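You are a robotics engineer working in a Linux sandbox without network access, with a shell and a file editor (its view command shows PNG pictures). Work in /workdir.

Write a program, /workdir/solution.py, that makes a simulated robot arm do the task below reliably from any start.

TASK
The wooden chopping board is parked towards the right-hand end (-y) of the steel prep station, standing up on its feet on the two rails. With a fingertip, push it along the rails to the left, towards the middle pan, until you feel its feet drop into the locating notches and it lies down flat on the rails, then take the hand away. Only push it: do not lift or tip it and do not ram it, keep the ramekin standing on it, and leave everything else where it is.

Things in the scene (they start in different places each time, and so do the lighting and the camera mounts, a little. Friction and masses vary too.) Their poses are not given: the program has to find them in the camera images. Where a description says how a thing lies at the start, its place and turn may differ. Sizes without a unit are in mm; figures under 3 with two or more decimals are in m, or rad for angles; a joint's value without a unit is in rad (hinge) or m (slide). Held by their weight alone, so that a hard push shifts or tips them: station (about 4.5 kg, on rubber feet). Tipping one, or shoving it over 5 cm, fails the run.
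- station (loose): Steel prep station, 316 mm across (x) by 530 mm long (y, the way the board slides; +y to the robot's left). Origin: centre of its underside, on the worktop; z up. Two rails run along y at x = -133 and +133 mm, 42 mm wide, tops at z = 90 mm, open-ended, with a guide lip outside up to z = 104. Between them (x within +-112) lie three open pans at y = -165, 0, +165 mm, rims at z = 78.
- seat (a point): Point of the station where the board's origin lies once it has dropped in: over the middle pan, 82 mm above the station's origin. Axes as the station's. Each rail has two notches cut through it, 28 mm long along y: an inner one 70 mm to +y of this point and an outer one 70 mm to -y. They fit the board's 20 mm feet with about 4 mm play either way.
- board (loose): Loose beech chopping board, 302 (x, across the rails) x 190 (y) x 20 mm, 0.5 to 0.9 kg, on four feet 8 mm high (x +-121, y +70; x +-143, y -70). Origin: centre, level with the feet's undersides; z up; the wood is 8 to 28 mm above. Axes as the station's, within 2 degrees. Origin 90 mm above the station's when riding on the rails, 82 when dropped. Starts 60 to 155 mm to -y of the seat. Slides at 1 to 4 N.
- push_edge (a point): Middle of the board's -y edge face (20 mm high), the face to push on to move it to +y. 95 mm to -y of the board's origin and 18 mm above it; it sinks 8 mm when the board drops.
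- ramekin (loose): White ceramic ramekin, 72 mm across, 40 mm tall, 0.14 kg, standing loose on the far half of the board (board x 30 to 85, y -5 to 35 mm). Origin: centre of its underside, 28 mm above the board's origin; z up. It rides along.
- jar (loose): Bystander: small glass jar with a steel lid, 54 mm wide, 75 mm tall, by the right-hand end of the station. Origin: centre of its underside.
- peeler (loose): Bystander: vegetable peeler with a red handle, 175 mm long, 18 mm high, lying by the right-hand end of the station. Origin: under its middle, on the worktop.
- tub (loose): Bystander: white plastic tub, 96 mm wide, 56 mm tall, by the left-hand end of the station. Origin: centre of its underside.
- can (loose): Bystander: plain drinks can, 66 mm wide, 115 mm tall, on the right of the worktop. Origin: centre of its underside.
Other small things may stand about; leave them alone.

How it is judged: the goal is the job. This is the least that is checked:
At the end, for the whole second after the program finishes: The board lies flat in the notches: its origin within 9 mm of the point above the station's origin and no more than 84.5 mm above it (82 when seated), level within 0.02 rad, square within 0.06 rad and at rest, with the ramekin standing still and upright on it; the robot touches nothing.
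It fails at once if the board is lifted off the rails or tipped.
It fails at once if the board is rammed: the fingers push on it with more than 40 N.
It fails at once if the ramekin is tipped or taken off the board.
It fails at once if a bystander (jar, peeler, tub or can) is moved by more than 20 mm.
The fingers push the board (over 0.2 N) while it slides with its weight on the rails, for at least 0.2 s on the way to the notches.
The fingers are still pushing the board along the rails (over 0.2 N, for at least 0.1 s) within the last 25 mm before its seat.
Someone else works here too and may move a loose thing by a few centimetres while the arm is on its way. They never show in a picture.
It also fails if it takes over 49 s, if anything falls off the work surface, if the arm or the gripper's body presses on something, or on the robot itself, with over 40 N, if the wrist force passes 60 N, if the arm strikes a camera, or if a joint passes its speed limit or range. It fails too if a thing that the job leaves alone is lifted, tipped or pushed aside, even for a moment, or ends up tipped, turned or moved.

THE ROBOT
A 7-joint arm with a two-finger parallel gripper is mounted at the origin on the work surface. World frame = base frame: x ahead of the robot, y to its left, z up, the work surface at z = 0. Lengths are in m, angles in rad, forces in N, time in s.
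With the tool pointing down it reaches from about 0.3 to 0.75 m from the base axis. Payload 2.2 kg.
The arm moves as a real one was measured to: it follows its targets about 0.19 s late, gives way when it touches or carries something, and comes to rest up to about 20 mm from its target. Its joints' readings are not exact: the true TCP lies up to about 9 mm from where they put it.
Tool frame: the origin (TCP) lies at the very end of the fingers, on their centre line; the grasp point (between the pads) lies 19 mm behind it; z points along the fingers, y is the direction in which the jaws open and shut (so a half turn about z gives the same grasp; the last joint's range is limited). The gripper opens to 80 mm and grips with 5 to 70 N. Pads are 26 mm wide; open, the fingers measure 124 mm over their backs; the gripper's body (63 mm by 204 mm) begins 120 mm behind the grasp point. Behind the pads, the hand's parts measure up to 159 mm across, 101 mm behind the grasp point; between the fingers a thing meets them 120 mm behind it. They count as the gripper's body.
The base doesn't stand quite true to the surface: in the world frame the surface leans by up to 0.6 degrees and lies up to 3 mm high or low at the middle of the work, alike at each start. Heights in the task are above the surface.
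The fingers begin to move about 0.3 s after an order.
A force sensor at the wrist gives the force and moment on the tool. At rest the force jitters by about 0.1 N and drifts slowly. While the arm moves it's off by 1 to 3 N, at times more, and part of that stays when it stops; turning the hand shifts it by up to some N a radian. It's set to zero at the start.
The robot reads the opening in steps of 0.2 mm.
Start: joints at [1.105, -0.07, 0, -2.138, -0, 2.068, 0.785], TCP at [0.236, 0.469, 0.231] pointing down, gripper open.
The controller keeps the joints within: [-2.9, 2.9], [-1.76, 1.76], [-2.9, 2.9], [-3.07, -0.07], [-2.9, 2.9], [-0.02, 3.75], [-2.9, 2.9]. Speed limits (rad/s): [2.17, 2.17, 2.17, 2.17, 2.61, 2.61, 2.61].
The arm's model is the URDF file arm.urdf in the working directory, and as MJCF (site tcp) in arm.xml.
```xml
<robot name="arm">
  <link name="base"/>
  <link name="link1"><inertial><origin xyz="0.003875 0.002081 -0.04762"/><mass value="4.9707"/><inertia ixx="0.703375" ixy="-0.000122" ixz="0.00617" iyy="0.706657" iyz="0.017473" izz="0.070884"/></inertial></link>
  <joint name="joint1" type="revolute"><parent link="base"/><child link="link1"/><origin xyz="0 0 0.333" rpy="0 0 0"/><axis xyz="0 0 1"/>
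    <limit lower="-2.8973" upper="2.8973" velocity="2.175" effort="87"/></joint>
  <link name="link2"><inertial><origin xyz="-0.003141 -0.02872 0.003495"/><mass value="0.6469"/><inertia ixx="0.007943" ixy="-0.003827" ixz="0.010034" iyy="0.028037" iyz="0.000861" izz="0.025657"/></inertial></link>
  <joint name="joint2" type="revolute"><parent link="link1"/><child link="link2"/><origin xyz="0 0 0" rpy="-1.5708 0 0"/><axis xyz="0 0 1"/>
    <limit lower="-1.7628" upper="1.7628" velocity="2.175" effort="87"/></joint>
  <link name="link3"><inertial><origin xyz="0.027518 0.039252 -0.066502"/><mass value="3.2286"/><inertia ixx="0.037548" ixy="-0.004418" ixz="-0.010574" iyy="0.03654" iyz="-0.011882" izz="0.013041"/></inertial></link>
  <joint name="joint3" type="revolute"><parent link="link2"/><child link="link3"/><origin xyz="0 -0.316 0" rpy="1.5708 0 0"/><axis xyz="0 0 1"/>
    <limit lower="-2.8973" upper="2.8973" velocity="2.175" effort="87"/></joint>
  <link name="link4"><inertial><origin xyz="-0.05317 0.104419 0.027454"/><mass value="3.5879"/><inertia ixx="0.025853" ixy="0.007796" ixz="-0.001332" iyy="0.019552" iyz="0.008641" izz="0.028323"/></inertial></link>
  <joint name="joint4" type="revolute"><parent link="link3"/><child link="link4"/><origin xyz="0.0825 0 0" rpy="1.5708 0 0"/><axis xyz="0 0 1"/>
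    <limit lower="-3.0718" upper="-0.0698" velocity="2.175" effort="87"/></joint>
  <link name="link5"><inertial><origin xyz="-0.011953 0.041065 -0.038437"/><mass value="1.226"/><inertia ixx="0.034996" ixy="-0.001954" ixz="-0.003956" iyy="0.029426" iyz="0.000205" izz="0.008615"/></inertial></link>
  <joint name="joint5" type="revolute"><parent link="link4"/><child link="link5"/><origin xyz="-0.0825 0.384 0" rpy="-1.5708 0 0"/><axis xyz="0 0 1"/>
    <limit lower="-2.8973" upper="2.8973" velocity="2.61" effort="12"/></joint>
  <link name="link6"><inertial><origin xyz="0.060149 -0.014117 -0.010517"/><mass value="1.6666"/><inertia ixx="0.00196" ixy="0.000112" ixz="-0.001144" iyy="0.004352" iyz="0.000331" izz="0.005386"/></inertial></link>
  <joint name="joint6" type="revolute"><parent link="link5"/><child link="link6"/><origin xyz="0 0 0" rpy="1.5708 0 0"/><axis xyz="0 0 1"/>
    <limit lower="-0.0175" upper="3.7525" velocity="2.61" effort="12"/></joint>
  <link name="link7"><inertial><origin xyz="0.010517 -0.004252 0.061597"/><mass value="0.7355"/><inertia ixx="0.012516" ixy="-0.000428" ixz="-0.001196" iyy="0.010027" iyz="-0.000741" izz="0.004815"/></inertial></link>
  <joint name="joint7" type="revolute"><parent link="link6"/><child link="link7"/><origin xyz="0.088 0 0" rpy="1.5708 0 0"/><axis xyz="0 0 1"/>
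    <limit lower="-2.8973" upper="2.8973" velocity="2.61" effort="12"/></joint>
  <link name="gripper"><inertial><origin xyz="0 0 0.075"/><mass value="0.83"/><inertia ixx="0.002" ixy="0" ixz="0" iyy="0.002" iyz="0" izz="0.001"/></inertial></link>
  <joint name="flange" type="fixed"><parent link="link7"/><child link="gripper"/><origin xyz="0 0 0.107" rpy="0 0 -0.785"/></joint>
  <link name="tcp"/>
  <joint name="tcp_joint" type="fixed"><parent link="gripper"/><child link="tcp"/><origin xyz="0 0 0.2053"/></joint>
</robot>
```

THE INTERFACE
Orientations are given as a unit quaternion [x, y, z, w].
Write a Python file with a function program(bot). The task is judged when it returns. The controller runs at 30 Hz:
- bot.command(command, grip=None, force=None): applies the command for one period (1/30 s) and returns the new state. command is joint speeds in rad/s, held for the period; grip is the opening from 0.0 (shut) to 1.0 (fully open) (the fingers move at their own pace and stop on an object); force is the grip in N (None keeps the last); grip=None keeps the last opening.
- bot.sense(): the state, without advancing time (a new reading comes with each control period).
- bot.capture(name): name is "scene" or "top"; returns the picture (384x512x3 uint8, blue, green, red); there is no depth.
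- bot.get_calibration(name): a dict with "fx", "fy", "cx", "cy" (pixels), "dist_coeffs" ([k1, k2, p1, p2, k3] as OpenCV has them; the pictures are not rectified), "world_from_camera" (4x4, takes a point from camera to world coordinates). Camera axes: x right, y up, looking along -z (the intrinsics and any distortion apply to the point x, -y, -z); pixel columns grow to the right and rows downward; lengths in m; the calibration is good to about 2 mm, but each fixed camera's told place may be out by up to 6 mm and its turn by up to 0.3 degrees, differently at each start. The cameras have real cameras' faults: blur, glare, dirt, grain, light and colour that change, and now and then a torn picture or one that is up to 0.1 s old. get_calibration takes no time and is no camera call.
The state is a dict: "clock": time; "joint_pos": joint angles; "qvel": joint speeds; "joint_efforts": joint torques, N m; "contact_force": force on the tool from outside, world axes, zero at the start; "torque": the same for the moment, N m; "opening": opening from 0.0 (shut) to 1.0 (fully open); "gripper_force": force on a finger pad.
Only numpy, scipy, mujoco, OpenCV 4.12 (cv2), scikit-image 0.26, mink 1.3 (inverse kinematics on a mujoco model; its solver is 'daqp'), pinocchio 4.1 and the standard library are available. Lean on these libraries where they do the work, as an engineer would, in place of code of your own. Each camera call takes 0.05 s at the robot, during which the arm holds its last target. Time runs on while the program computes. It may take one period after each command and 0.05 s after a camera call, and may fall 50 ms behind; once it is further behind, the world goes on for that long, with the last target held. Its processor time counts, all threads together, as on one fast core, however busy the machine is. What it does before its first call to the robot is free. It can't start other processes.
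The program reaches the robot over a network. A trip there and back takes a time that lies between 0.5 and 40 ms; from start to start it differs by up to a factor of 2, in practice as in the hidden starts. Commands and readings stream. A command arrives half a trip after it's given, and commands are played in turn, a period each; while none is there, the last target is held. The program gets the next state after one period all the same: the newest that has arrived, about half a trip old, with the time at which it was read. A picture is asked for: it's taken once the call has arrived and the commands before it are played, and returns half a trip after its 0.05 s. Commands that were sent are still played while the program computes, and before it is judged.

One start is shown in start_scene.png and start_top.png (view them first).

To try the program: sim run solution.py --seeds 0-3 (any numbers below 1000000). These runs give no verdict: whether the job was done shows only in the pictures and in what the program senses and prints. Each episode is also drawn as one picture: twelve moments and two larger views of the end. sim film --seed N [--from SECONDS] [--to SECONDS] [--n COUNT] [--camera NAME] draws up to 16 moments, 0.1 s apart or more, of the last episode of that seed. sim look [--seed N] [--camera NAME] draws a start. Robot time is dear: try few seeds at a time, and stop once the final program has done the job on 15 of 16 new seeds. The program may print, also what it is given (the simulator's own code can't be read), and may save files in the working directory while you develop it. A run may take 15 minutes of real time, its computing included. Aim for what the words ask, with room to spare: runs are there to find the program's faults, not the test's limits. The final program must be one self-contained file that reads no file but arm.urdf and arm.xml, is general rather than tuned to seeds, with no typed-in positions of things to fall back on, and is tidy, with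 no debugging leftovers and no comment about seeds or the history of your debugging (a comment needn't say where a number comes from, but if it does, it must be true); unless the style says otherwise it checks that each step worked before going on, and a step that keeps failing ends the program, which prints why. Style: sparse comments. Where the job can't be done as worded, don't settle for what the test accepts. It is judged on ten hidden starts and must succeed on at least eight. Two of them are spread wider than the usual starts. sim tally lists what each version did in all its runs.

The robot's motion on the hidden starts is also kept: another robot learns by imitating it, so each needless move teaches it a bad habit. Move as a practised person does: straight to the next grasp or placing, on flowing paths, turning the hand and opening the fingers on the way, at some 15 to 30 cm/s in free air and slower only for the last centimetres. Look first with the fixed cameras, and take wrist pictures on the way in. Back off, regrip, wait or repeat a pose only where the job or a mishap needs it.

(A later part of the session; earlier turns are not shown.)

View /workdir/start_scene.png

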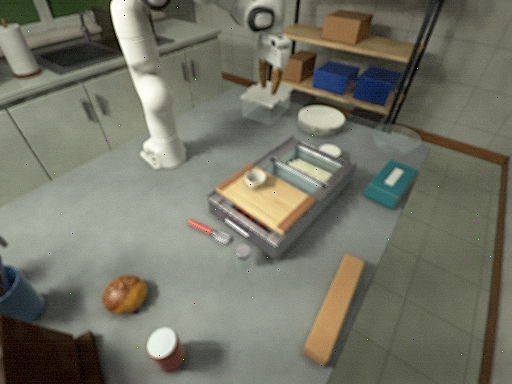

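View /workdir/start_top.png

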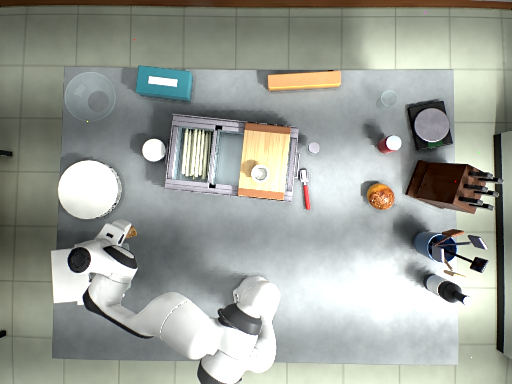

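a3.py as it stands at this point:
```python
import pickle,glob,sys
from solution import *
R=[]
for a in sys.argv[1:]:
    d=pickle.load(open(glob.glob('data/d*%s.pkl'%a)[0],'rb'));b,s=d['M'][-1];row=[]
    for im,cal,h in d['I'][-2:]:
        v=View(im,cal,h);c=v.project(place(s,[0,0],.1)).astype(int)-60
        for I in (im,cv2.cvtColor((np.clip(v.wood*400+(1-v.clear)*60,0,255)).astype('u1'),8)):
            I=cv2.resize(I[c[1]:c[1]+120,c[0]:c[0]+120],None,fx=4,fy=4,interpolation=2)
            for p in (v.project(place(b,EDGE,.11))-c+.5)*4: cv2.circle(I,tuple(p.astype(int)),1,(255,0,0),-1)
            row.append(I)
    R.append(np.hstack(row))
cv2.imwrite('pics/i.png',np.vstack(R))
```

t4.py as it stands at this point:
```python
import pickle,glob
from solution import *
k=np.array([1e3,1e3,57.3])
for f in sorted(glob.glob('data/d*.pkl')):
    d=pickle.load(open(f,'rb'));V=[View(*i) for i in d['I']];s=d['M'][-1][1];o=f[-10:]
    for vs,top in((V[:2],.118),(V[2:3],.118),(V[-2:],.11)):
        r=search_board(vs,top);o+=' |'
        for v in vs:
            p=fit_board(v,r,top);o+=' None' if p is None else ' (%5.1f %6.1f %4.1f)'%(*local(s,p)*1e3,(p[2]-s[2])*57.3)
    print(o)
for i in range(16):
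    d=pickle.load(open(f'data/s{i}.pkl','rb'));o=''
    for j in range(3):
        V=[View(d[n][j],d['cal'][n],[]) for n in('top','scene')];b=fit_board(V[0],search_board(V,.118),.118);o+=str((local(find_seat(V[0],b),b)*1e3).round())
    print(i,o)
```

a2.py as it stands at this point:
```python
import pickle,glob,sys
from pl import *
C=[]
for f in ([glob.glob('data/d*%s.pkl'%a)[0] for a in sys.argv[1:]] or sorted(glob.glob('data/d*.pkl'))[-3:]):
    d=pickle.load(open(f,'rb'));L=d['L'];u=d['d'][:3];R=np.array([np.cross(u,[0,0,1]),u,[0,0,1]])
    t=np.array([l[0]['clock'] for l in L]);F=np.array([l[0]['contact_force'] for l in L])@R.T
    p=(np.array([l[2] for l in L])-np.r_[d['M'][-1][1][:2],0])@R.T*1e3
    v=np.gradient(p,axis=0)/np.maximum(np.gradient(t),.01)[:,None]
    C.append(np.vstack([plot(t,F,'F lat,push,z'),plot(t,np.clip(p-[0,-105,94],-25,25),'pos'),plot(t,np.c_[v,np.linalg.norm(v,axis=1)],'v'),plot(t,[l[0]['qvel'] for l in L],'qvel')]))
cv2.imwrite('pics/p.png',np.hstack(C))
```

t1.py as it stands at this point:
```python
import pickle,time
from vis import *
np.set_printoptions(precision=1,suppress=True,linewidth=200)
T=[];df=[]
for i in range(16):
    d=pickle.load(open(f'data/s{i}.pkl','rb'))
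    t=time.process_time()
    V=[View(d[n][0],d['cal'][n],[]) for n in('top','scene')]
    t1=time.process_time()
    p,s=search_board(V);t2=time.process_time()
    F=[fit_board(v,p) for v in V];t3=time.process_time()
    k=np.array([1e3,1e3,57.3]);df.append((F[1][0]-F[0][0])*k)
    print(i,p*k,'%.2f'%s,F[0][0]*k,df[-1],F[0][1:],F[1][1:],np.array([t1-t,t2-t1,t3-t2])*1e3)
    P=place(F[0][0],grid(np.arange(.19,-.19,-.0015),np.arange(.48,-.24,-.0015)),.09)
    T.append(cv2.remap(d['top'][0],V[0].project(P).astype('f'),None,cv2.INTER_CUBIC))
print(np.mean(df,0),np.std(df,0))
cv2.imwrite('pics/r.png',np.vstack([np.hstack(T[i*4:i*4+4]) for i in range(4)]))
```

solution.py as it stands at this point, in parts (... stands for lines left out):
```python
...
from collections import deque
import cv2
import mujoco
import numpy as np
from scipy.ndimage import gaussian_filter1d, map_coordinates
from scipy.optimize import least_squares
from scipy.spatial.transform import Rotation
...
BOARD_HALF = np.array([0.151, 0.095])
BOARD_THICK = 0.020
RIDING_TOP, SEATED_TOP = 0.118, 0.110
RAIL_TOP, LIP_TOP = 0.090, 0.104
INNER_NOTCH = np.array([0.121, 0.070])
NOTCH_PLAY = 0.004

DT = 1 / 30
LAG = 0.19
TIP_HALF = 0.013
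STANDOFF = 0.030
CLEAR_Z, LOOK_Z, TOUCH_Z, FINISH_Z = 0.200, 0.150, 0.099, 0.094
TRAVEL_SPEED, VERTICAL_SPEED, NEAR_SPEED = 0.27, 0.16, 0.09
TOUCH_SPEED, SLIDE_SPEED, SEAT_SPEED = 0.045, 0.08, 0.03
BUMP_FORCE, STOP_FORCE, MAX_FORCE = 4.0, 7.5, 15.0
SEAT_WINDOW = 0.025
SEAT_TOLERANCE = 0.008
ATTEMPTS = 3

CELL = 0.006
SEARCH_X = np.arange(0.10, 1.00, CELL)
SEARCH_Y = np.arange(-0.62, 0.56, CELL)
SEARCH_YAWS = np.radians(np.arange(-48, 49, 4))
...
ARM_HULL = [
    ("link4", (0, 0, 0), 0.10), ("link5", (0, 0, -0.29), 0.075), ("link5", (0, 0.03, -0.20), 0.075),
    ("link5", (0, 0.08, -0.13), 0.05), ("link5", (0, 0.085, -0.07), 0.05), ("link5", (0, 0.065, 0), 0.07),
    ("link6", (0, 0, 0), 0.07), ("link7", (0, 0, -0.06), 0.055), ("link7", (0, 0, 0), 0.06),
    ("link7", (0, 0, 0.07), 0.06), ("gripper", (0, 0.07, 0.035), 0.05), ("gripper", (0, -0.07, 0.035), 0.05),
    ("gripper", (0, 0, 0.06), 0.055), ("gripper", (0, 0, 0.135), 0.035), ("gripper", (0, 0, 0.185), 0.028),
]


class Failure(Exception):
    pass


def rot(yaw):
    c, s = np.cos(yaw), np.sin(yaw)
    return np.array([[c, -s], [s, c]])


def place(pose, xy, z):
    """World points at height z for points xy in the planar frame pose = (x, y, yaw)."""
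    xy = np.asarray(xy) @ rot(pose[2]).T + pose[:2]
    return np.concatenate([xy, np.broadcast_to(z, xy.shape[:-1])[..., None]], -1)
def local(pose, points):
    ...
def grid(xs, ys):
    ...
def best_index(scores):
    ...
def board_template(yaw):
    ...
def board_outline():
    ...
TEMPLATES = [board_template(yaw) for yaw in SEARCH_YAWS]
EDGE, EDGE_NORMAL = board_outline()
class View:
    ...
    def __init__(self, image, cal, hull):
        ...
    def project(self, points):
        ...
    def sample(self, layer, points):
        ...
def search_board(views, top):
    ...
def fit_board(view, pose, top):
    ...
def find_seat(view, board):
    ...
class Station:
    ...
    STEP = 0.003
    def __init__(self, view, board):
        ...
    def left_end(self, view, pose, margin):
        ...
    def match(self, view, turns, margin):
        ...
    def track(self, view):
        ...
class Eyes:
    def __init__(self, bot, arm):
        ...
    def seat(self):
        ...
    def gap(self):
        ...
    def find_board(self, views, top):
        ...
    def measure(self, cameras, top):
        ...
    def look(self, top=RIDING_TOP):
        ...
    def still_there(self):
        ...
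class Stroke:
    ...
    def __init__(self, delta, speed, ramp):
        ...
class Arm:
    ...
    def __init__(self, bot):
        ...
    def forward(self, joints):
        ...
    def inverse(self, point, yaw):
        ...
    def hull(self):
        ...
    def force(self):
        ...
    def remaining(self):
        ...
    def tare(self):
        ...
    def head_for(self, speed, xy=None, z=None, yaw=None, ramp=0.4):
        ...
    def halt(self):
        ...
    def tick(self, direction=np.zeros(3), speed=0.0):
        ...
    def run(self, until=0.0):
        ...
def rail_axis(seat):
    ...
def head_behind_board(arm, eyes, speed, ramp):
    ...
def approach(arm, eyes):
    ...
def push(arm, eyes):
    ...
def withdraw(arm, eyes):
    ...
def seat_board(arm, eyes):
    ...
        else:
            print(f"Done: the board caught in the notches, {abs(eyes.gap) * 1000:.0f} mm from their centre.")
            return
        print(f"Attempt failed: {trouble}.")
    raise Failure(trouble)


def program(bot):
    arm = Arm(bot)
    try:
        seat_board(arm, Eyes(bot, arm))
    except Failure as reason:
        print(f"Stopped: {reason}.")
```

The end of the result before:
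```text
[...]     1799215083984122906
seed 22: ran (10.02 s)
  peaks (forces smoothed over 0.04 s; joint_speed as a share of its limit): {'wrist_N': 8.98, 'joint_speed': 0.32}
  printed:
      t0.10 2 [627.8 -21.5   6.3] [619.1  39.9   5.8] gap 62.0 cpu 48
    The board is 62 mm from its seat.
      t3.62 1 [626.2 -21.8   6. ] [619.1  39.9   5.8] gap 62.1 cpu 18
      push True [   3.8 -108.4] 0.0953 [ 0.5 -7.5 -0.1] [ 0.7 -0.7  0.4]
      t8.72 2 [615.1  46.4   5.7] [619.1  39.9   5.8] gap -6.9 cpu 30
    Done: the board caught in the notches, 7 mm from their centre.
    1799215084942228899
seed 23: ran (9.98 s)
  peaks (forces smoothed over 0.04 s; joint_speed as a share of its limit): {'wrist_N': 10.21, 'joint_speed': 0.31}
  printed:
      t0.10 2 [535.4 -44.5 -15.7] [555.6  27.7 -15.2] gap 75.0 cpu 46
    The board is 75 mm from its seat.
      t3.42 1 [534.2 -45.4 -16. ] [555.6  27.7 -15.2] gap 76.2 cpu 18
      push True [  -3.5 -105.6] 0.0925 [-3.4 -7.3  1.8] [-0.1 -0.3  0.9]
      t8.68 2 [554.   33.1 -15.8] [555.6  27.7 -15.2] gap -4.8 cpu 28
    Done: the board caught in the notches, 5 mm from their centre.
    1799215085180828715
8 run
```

```bash
cd /workdir; python3 a3.py 671838 388239; python3 a2.py 671838 388239 122906; python3 t4.py | sed -n 7,14p
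cat > a4.py <<'E'
import pickle,glob,cv2,numpy as np
T=[]
for f in sorted(glob.glob('data/d*.pkl'))[-16:]:
    d=pickle.load(open(f,'rb'));a,b=[cv2.cvtColor(d['I'][i][0],6)[60:250,110:430] for i in(0,-2)]
    T.append(cv2.resize(np.dstack([a,a,b]),None,fx=1.5,fy=1.5))
T+=[T[0]*0]*16
cv2.imwrite('pics/r.png',np.vstack([np.hstack(T[i*4:i*4+4]) for i in range(4)]))
E
python3 a4.py
```

View /workdir/pics/i.png

View /workdir/pics/p.png

View /workdir/pics/r.png

```text
121830.pkl | (  0.8  -87.0  0.5) ( -3.7  -95.4 -1.0) | ( -0.0  -89.0 -0.1) | (  1.9    4.9  0.2) ( -2.8   -0.4 -0.9)
Traceback (most recent call last):
  File "/workdir/t4.py", line 7, in <module>
    r=search_board(vs,top);o+=' |'
  File "/workdir/solution.py", line 143, in search_board
    raise Failure("no board in sight")
solution.Failure: no board in sight
```

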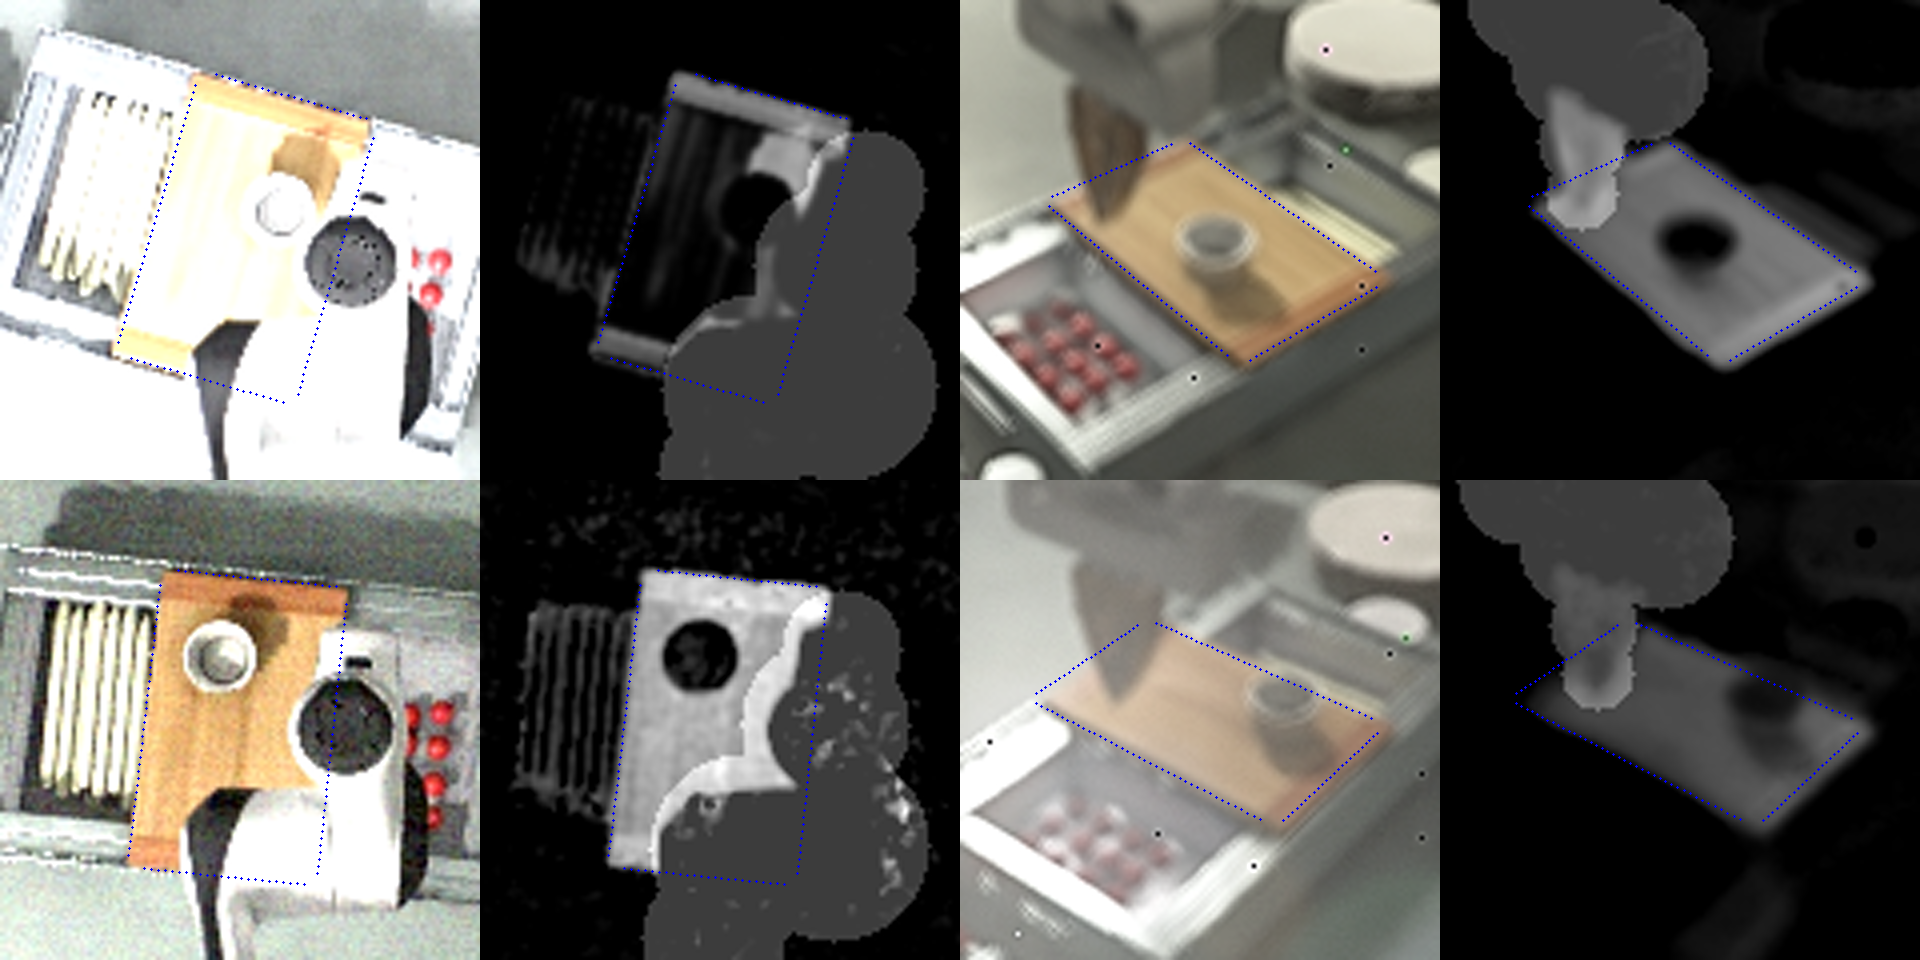

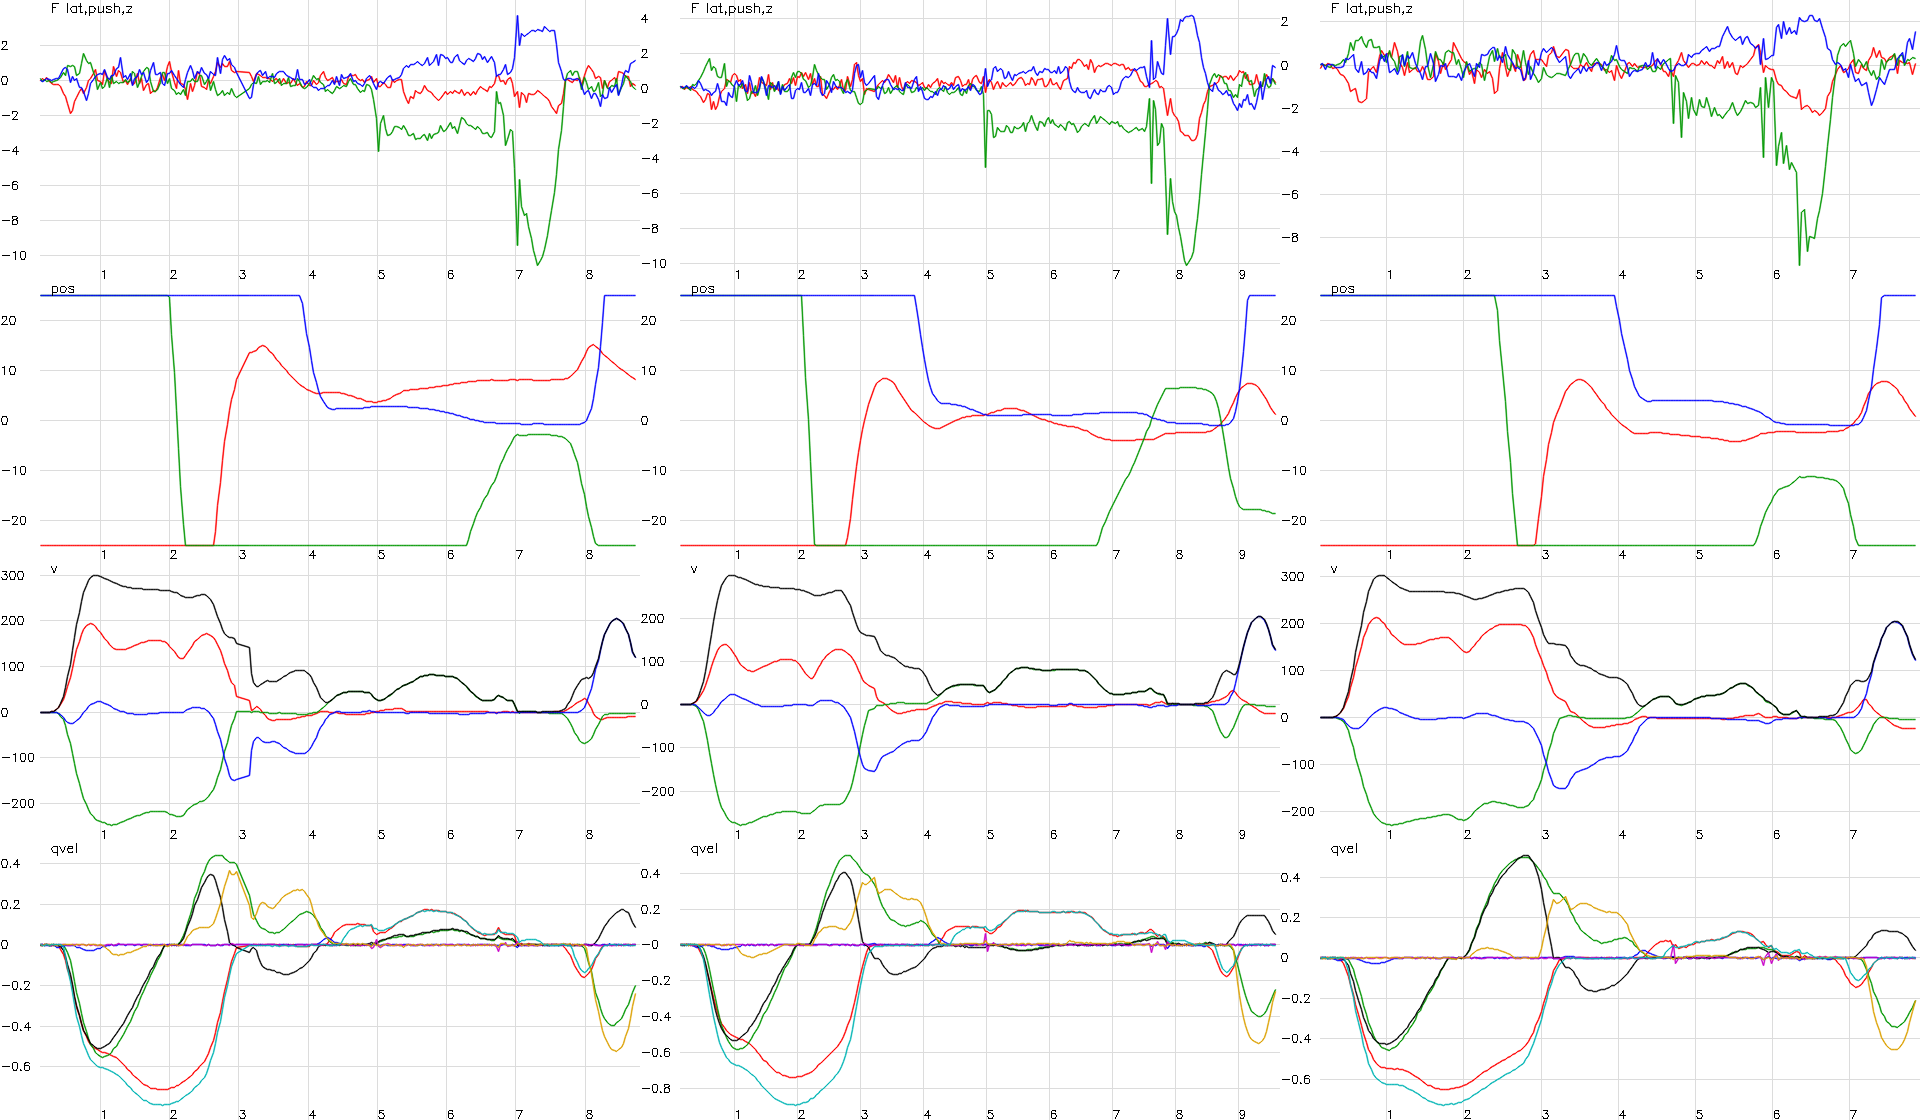

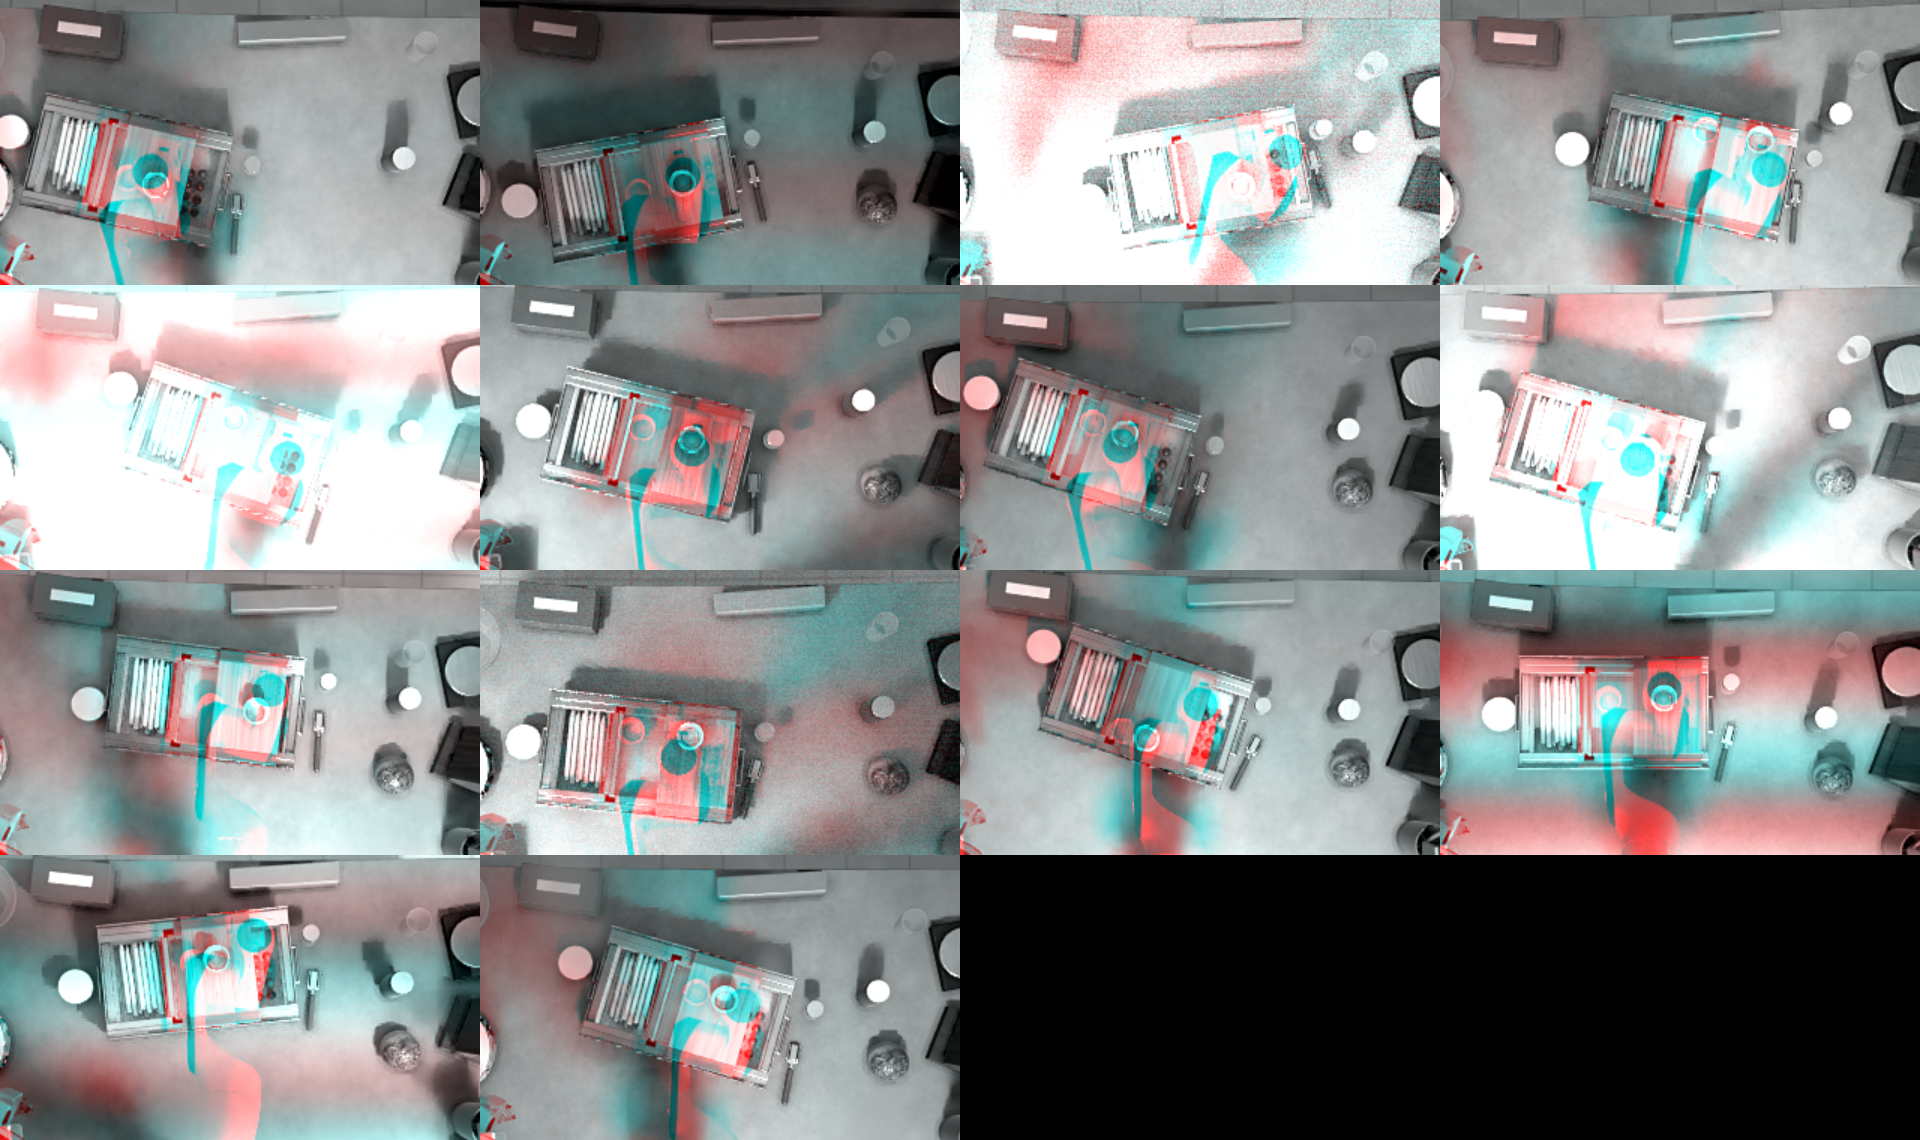

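```bash
cd /workdir; sed -i 's/SEAT_TOLERANCE = 0.008/SEAT_TOLERANCE = 0.011/' solution.py
mk(){ cat solution.py dev_tail.py > inj$1.py; cat >> inj$1.py <<E
_m2=Eyes.measure;N=[0]
def _inj(s,c,top):
    _m2(s,c,top);N[0]+=1
    if N[0]<=$2:
        d=np.r_[rot(s.seat[2])@np.array([$3,$4]),$5];s.board=s.board+d;s.station.seat=s.seat+d
Eyes.measure=_inj
_a=approach
def approach(a,e):
    r=_a(a,e)
    if not r: print('  bump',[(round(float(l[2][2])*1e3,1),round(float(l[0]['contact_force'][2]),1)) for l in LOG['L'][-5:]])
    return r
E
}
mk A 2 0 0.05 0; mk B 1 0.03 0.035 0.08; mk C 2 0.025 -0.04 0
sim run injA.py --seeds 24-26 | grep -v drawn; sim run injB.py --seeds 27| grep -v drawn; sim run injC.py --seeds 28| grep -v drawn; python3 a2.py
```

View /workdir/pics/p.png

```text
seed 24: ran (12.08 s, 0.11 s of it while the program computed)
  peaks (forces smoothed over 0.04 s; joint_speed as a share of its limit): {'wrist_N': 15.77, 'joint_speed': 0.33}
  printed:
      t0.10 2 [492.2  -4.3   0.8] [488.8  98.7   1.3] gap 103.0 cpu 53
    The board is 103 mm from its seat.
      t3.12 1 [491.4  -5.9   1.4] [488.8  97.7   1.3] gap 103.6 cpu 44
      push False [   2.6 -239.5] 0.1178 [-4.   1.7 11.7] [ 0.6 -1.1  0.4]
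      t4.98 2 [ 4.921e+02 -7.300e+00  4.000e-01] [488.8  99.7   1.3] gap 107.1 cpu 65
    Attempt failed: the board was not felt to catch in the notches.
    The board is 107 mm from its seat.
      t5.47 1 [ 4.923e+02 -7.200e+00  3.000e-01] [488.8  99.7   1.3] gap 106.9 cpu 19
      push True [  -0.6 -116.1] 0.0951 [ 1.  -7.5 -0.1] [-0.1 -0.1  0.4]
      t10.73 2 [486.  101.4  -0. ] [488.8  99.7   1.3] gap -1.8 cpu 39
    Done: the board caught in the notches, 2 mm from their centre.
    1799215571842190397
seed 25: ran (13.75 s, 0.11 s of it while the program computed)
  peaks (forces smoothed over 0.04 s; joint_speed as a share of its limit): {'wrist_N': 14.77, 'joint_speed': 0.4}
  printed:
      t0.10 2 [ 394.3 -291.7   -5.5] [ 407.2 -157.3   -5. ] gap 135.0 cpu 57
    The board is 135 mm from its seat.
      t4.02 1 [ 392.  -295.2   -5.2] [ 407.1 -158.3   -5. ] gap 137.7 cpu 45
      push False [   0.3 -273.4] 0.1178 [-2.3  2.9 11.4] [ 0.  -0.6  0.5]
      t5.88 2 [ 392.1 -296.1   -5.3] [ 407.3 -156.3   -5. ] gap 140.6 cpu 61
    Attempt failed: the board was not felt to catch in the notches.
    The board is 141 mm from its seat.
      t6.37 1 [ 391.8 -296.3   -5.3] [ 407.3 -156.3   -5. ] gap 140.8 cpu 21
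      push True [  -4.9 -109. ] 0.0931 [-0.7 -7.7 -1.6] [-0.1  0.3  0.4]
      t12.40 2 [ 403.2 -150.    -5.3] [ 407.3 -156.3   -5. ] gap -6.0 cpu 39
    Done: the board caught in the notches, 6 mm from their centre.
    1799215573886223566
seed 26: ran (12.47 s, 0.06 s of it while the program computed)
  peaks (forces smoothed over 0.04 s; joint_speed as a share of its limit): {'wrist_N': 14.09, 'joint_speed': 0.32}
  printed:
      t0.10 2 [595.  -13.    8.1] [578.3  90.6   8.6] gap 105.0 cpu 54
    The board is 105 mm from its seat.
      t3.35 1 [594.8 -14.9   8.6] [578.4  89.6   8.6] gap 105.8 cpu 46
      push False [   3.  -241.5] 0.1183 [-3.4  1.3 12.1] [ 0.2 -0.5  0.3]
      t5.21 2 [595.3 -17.2   8.4] [578.1  91.6   8.6] gap 110.2 cpu 67
    Attempt failed: the board was not felt to catch in the notches.
    The board is 110 mm from its seat.
      t5.69 1 [595.3 -17.2   8.4] [578.1  91.6   8.6] gap 110.2 cpu 20
      push True [   0.3 -115. ] 0.0948 [ 1.  -7.4  0.4] [-0.1  0.2  0.4]
      t11.17 2 [574.5  92.8   8. ] [578.1  91.6   8.6] gap -1.7 cpu 38
    Done: the board caught in the notches, 2 mm from their centre.
    1799215573087751523
3 run
seed 27: ran (11.02 s)
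  peaks (forces smoothed over 0.04 s; joint_speed as a share of its limit): {'wrist_N': 8.2, 'joint_speed': 0.42}
  printed:
      t0.10 2 [ 636.7 -136.    -6.8] [642.4 -55.1  -7.3] gap 81.0 cpu 46
    The board is 81 mm from its seat.
      t3.92 1 [ 635.6 -136.1   -7. ] [642.3 -56.1  -7.3] gap 80.2 cpu 46
      t4.03 2 [ 635.9 -136.2   -7. ] [642.3 -56.1  -7.3] gap 80.3 cpu 39
      push True [   2.5 -104.9] 0.0932 [-1.6 -7.5 -0.9] [ 0.4  0.9 -0. ]
      t9.72 2 [644.4 -48.9  -7.5] [642.3 -56.1  -7.3] gap -7.5 cpu 33
    Done: the board caught in the notches, 7 mm from their centre.
    1799215587227913560
1 run
seed 28: ran (14.99 s, 0.05 s of it while the program computed)
  peaks (forces smoothed over 0.04 s; joint_speed as a share of its limit): {'wrist_N': 10.11, 'joint_speed': 0.3}
  printed:
      t0.10 2 [511.6 143.2 -18.6] [553.3 261.1 -18.1] gap 125.0 cpu 40
    The board is 125 mm from its seat.
      t2.92 1 [511.  141.4 -18.6] [553.9 259.8 -18.1] gap 125.8 cpu 47
      push False [ -5.7 -82.3] 0.0936 [-1.  -2.9  0.4] [ 0.4 -0.6  0.8]
      t9.24 2 [548.  257.9 -18.4] [552.7 262.3 -18.1] gap 5.7 cpu 62
    Attempt failed: the board was not felt to catch in the notches.
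    The board is 6 mm from its seat.
      t9.69 1 [548.  257.9 -18.2] [552.7 262.3 -18.1] gap 5.7 cpu 22
      push True [  -2.3 -108.8] 0.0964 [-2.6 -7.8  3.5] [-0.  -0.1  0.1]
      t13.69 2 [551.2 265.  -18.8] [552.7 262.3 -18.1] gap -2.1 cpu 39
    Done: the board caught in the notches, 2 mm from their centre.
    1799215603034312208
1 run
```

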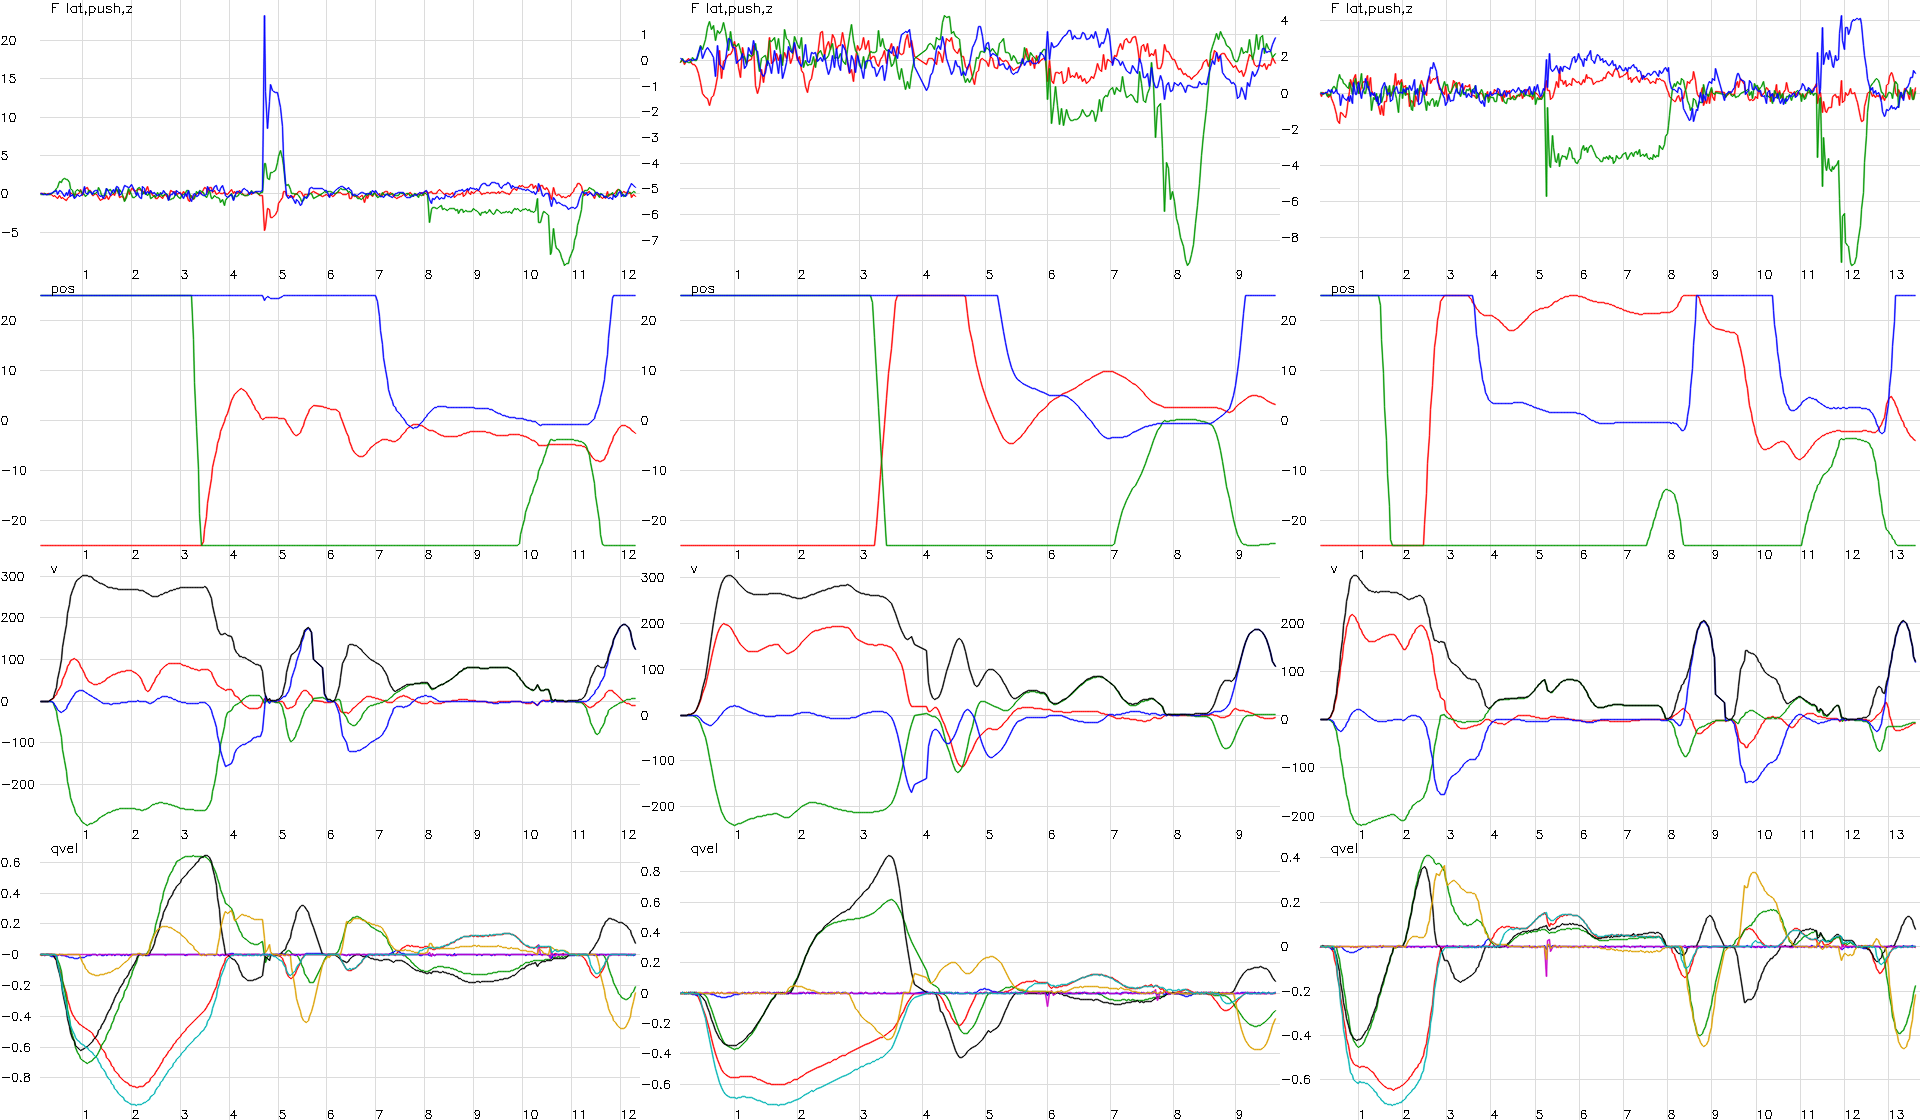

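```bash
cd /workdir; python3 - <<'E'
s=open('solution.py').read()
s=s.replace("TRAVEL_SPEED, VERTICAL_SPEED, NEAR_SPEED = 0.27, 0.16, 0.09","TRAVEL_SPEED, VERTICAL_SPEED, LOWER_SPEED, RELEASE_SPEED = 0.27, 0.16, 0.07, 0.09")
s=s.replace('''class Failure(Exception):
    pass
''','''class Failure(Exception):
    """Ends the program."""


class Setback(Exception):
    """Ends one attempt."""
''')
a=s.index("def approach(");b=s.index("def program(")
s=s[:a]+'''def has_landed(arm, axis):
    """Whether the fingers are borne up by more than their friction on the board's edge."""
    return arm.force[2] > BUMP_FORCE + max(-arm.force @ axis, 0)


def approach(arm, eyes):
    """Swing over the board and down behind its edge, checking on the way that it has not been moved."""
    head_behind_board(arm, eyes, TRAVEL_SPEED, 0.6)
    arm.run(until=0.05)
    arm.head_for(VERTICAL_SPEED, z=LOOK_Z)
    arm.run(until=0.015)
    if not eyes.still_there():
        eyes.look()
        head_behind_board(arm, eyes, VERTICAL_SPEED, 0.3)
        arm.run(until=0.01)
    arm.head_for(LOWER_SPEED, z=TOUCH_Z, ramp=0.3)
    while arm.remaining > 0.006:
        arm.tare()
        arm.tick()
        if has_landed(arm, rail_axis(eyes.seat)):
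            raise Setback("the fingers landed on something")


def push(arm, eyes):
    """Slide the board along the rails until it is felt to stop dead at the seat."""
    axis = rail_axis(eyes.seat)
    progress = deque(maxlen=7)
    speed = 0.0
    # Sinking slowly keeps the fingers' friction from holding the board up.
    arm.head_for((TOUCH_Z - FINISH_Z) / 2.0, z=FINISH_Z)
    for _ in range(round(8 / DT)):
        to_go = -local(eyes.seat, arm.tcp)[1] - BOARD_HALF[1] - TIP_HALF
        progress.append(to_go)
        resistance = -arm.force @ axis
        stalled = len(progress) == progress.maxlen and progress[0] - to_go < 0.002
        if abs(to_go) < SEAT_WINDOW and resistance > (STOP_FORCE if stalled else MAX_FORCE):
            return
        if resistance > MAX_FORCE:
            raise Setback("the board stuck before the seat")
        if has_landed(arm, axis):
            raise Setback("the fingers landed on something")
        if to_go < -SEAT_WINDOW:
            break
        wanted = min(np.interp(eyes.gap - to_go, [0, 0.015], [TOUCH_SPEED, SLIDE_SPEED]),
                     np.interp(to_go, [0.025, 0.050], [SEAT_SPEED, SLIDE_SPEED]))
        speed += np.clip(wanted - speed, -0.2 * DT, 0.2 * DT)
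        arm.tick(axis, speed)
    raise Setback("the board was not felt to catch in the notches")


def withdraw(arm, eyes):
    """Ease off the board's edge before rising, so as not to drag it up."""
    axis = rail_axis(eyes.seat)
    arm.halt()
    if not has_landed(arm, axis):
        arm.head_for(RELEASE_SPEED, xy=(arm.tcp - 0.025 * axis)[:2], ramp=0.25)
        while arm.remaining > 0 and -arm.force @ axis > 1.5:
            arm.tick(axis)
    arm.head_for(VERTICAL_SPEED, z=CLEAR_Z)
    arm.run()


def seat_board(arm, eyes):
    eyes.look()
    for _ in range(ATTEMPTS):
        print(f"The board is {eyes.gap * 1000:.0f} mm from its seat.")
        trouble = None
        try:
            approach(arm, eyes)
            push(arm, eyes)
        except Setback as setback:
            trouble = str(setback)
        withdraw(arm, eyes)
        eyes.look(RIDING_TOP if trouble else SEATED_TOP)
        short = eyes.gap + NOTCH_PLAY
        if short < -SEAT_TOLERANCE:
            raise Failure("the board lies beyond its seat")
        if not trouble and short < SEAT_TOLERANCE:
            print(f"Done: the board caught in the notches and is seen {-eyes.gap * 1000:+.0f} mm from the seat.")
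            return
        trouble = trouble or "the board stopped short of its seat"
        print(f"Attempt failed: {trouble}.")
    raise Failure(trouble)


'''+s[b:]
open('solution.py','w').write(s)
E
cat > t5.py <<'E'
import pickle,glob,collections
from solution import *
rng=np.random.default_rng(0)
class B:
    def capture(s,n):
        s.cur=s.I[n=='scene'];return s.f(s.cur[0],n)
    def get_calibration(s,n):return s.I[n=='scene'][1]
    def hull(s):return s.cur[2]
u8=lambda a:np.clip(a,0,255).astype('u1')
yy,xx=np.mgrid[:384,:512]
def glare(im,n):
    a=.8*np.exp(-((xx-C[0])**2+(yy-C[1])**2)/2/25**2)[...,None];return u8(im*(1-a)+a*190)
def tear(im,n):
    im=im.copy()
    if rng.random()<.3: r=rng.integers(110,220);im[r:]=np.roll(im[r:],rng.integers(-8,9),1)
    return im
for name,f in dict(plain=lambda i,n:i,bright=lambda i,n:u8(i*1.35),dark=lambda i,n:u8(i*.45+rng.normal(0,7,i.shape)),tint=lambda i,n:u8(i*[.8,1,1.2]),blur=lambda i,n:cv2.GaussianBlur(i,(0,0),1.5),glare=glare,tear=tear).items():
    bad=[];F=sorted(glob.glob('data/d*.pkl'))
    for fn in F:
        d=pickle.load(open(fn,'rb'));b=B();b.f=f;e=Eyes(b,b);C=rng.uniform([190,120],[290,190])
        try:
            st=0;b.I=d['I'][:2];e.look();e1=np.linalg.norm((e.board-d['M'][0][0])[:2]);e2=np.linalg.norm((e.seat-d['M'][0][1])[:2])
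            st=1;b.I=d['I'][-2:];e.look(.11)
            if max(e1,e2)>.01 or abs(e.gap+.004)>.011:bad.append((fn[-8:-4],round(e1*1e3),round(e2*1e3),round(e.gap*1e3)))
        except Failure as x:bad.append((fn[-8:-4],st,str(x)))
    print(name,len(F),bad)
E
python3 t5.py
python3 - <<'E'
import pickle,glob,cv2,numpy as np
# look for torn frames: per-band horizontal shift against the first frame
def chk(a,b,tag):
    a,b=[cv2.cvtColor(i,6).astype('f') for i in(a,b)];o=[]
    for r in range(48,368,32):
        g=lambda i:cv2.Sobel(cv2.GaussianBlur(i[r:r+32],(0,0),1),-1,1,0)
        o.append(int(cv2.matchTemplate(g(b),g(a)[:,30:-30],cv2.TM_CCORR).argmax()-30))
    if np.count_nonzero(o)>1:print(tag,o)
n=0
for f in glob.glob('/workdir/data/[sd]*.pkl'):
    d=pickle.load(open(f,'rb'))
    for c in('top','scene'):
        I=d[c] if c in d else [i[0] for i in d['I'] if (i[1]['fx']>300)==(c=='top')]
        for j,i in enumerate(I[1:]):chk(I[0],i,(f[-10:],c,j));n+=1
print(n)
E
```

```text
plain 19 []
bright 19 [('5683', 12, 1, 3)]
dark 19 []
tint 19 [('3566', 1, 2, 10)]
blur 19 []
glare 19 []
tear 19 [('1523', 1, 17, 13), ('3566', 21, 26, -5)]
('818916.pkl', 'top', 0) [0, 0, 0, 0, 0, 0, 0, 0, 16, -17]
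('818916.pkl', 'top', 1) [0, 0, 0, 0, 0, 0, 0, 0, 8, 27]
('165683.pkl', 'top', 0) [0, 0, 0, 0, 0, 0, 0, 0, 15, 19]
('388239.pkl', 'top', 0) [0, 0, 0, 0, 0, 0, 0, 0, -26, -30]
('388239.pkl', 'top', 1) [0, 0, 0, 0, 0, 0, 0, 0, 30, 12]
('316745.pkl', 'top', 0) [0, 0, 0, 0, 0, 0, 0, 0, 24, 28]
('316745.pkl', 'top', 1) [0, 0, 0, 0, 0, 0, 0, 0, 9, 12]
('312208.pkl', 'top', 0) [0, 0, 0, 0, 0, 0, 0, 0, -2, 2]
('312208.pkl', 'top', 1) [0, 0, 0, 0, 0, 0, 0, 0, 22, -5]
('312208.pkl', 'top', 2) [0, 0, 0, 0, 0, 0, 0, 0, 22, -5]
('238683.pkl', 'top', 0) [0, 0, 0, 0, 0, 0, 0, 0, 1, 1]
('238683.pkl', 'top', 1) [0, 0, 0, 0, 0, 1, 0, 0, 3, 1]
('121830.pkl', 'top', 0) [0, 0, 0, 0, 0, 0, 0, 0, 19, 16]
('121830.pkl', 'top', 1) [0, 0, 0, 0, 0, 0, 0, 0, 25, 12]
('828715.pkl', 'top', 0) [0, 0, 0, 0, 0, 0, 0, 0, 1, 26]
('879289.pkl', 'top', 0) [0, 0, 0, 0, 0, 0, 0, 0, -1, 12]
('879289.pkl', 'top', 1) [0, 0, 0, 0, 0, 0, 0, 0, 14, 11]
('434799.pkl', 'top', 0) [0, 0, 0, 0, 0, 0, 0, 0, -26, 18]
('434799.pkl', 'top', 1) [0, 0, 0, 0, 0, 0, 0, 0, 28, 16]
('190397.pkl', 'top', 1) [0, 0, 0, 0, 0, 0, 0, 0, 27, 28]
('190397.pkl', 'top', 2) [0, 0, 0, 0, 0, 0, 0, 0, 25, 29]
('190397.pkl', 'top', 3) [0, 0, 0, 0, 0, 0, 0, 0, -22, 18]
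137
```

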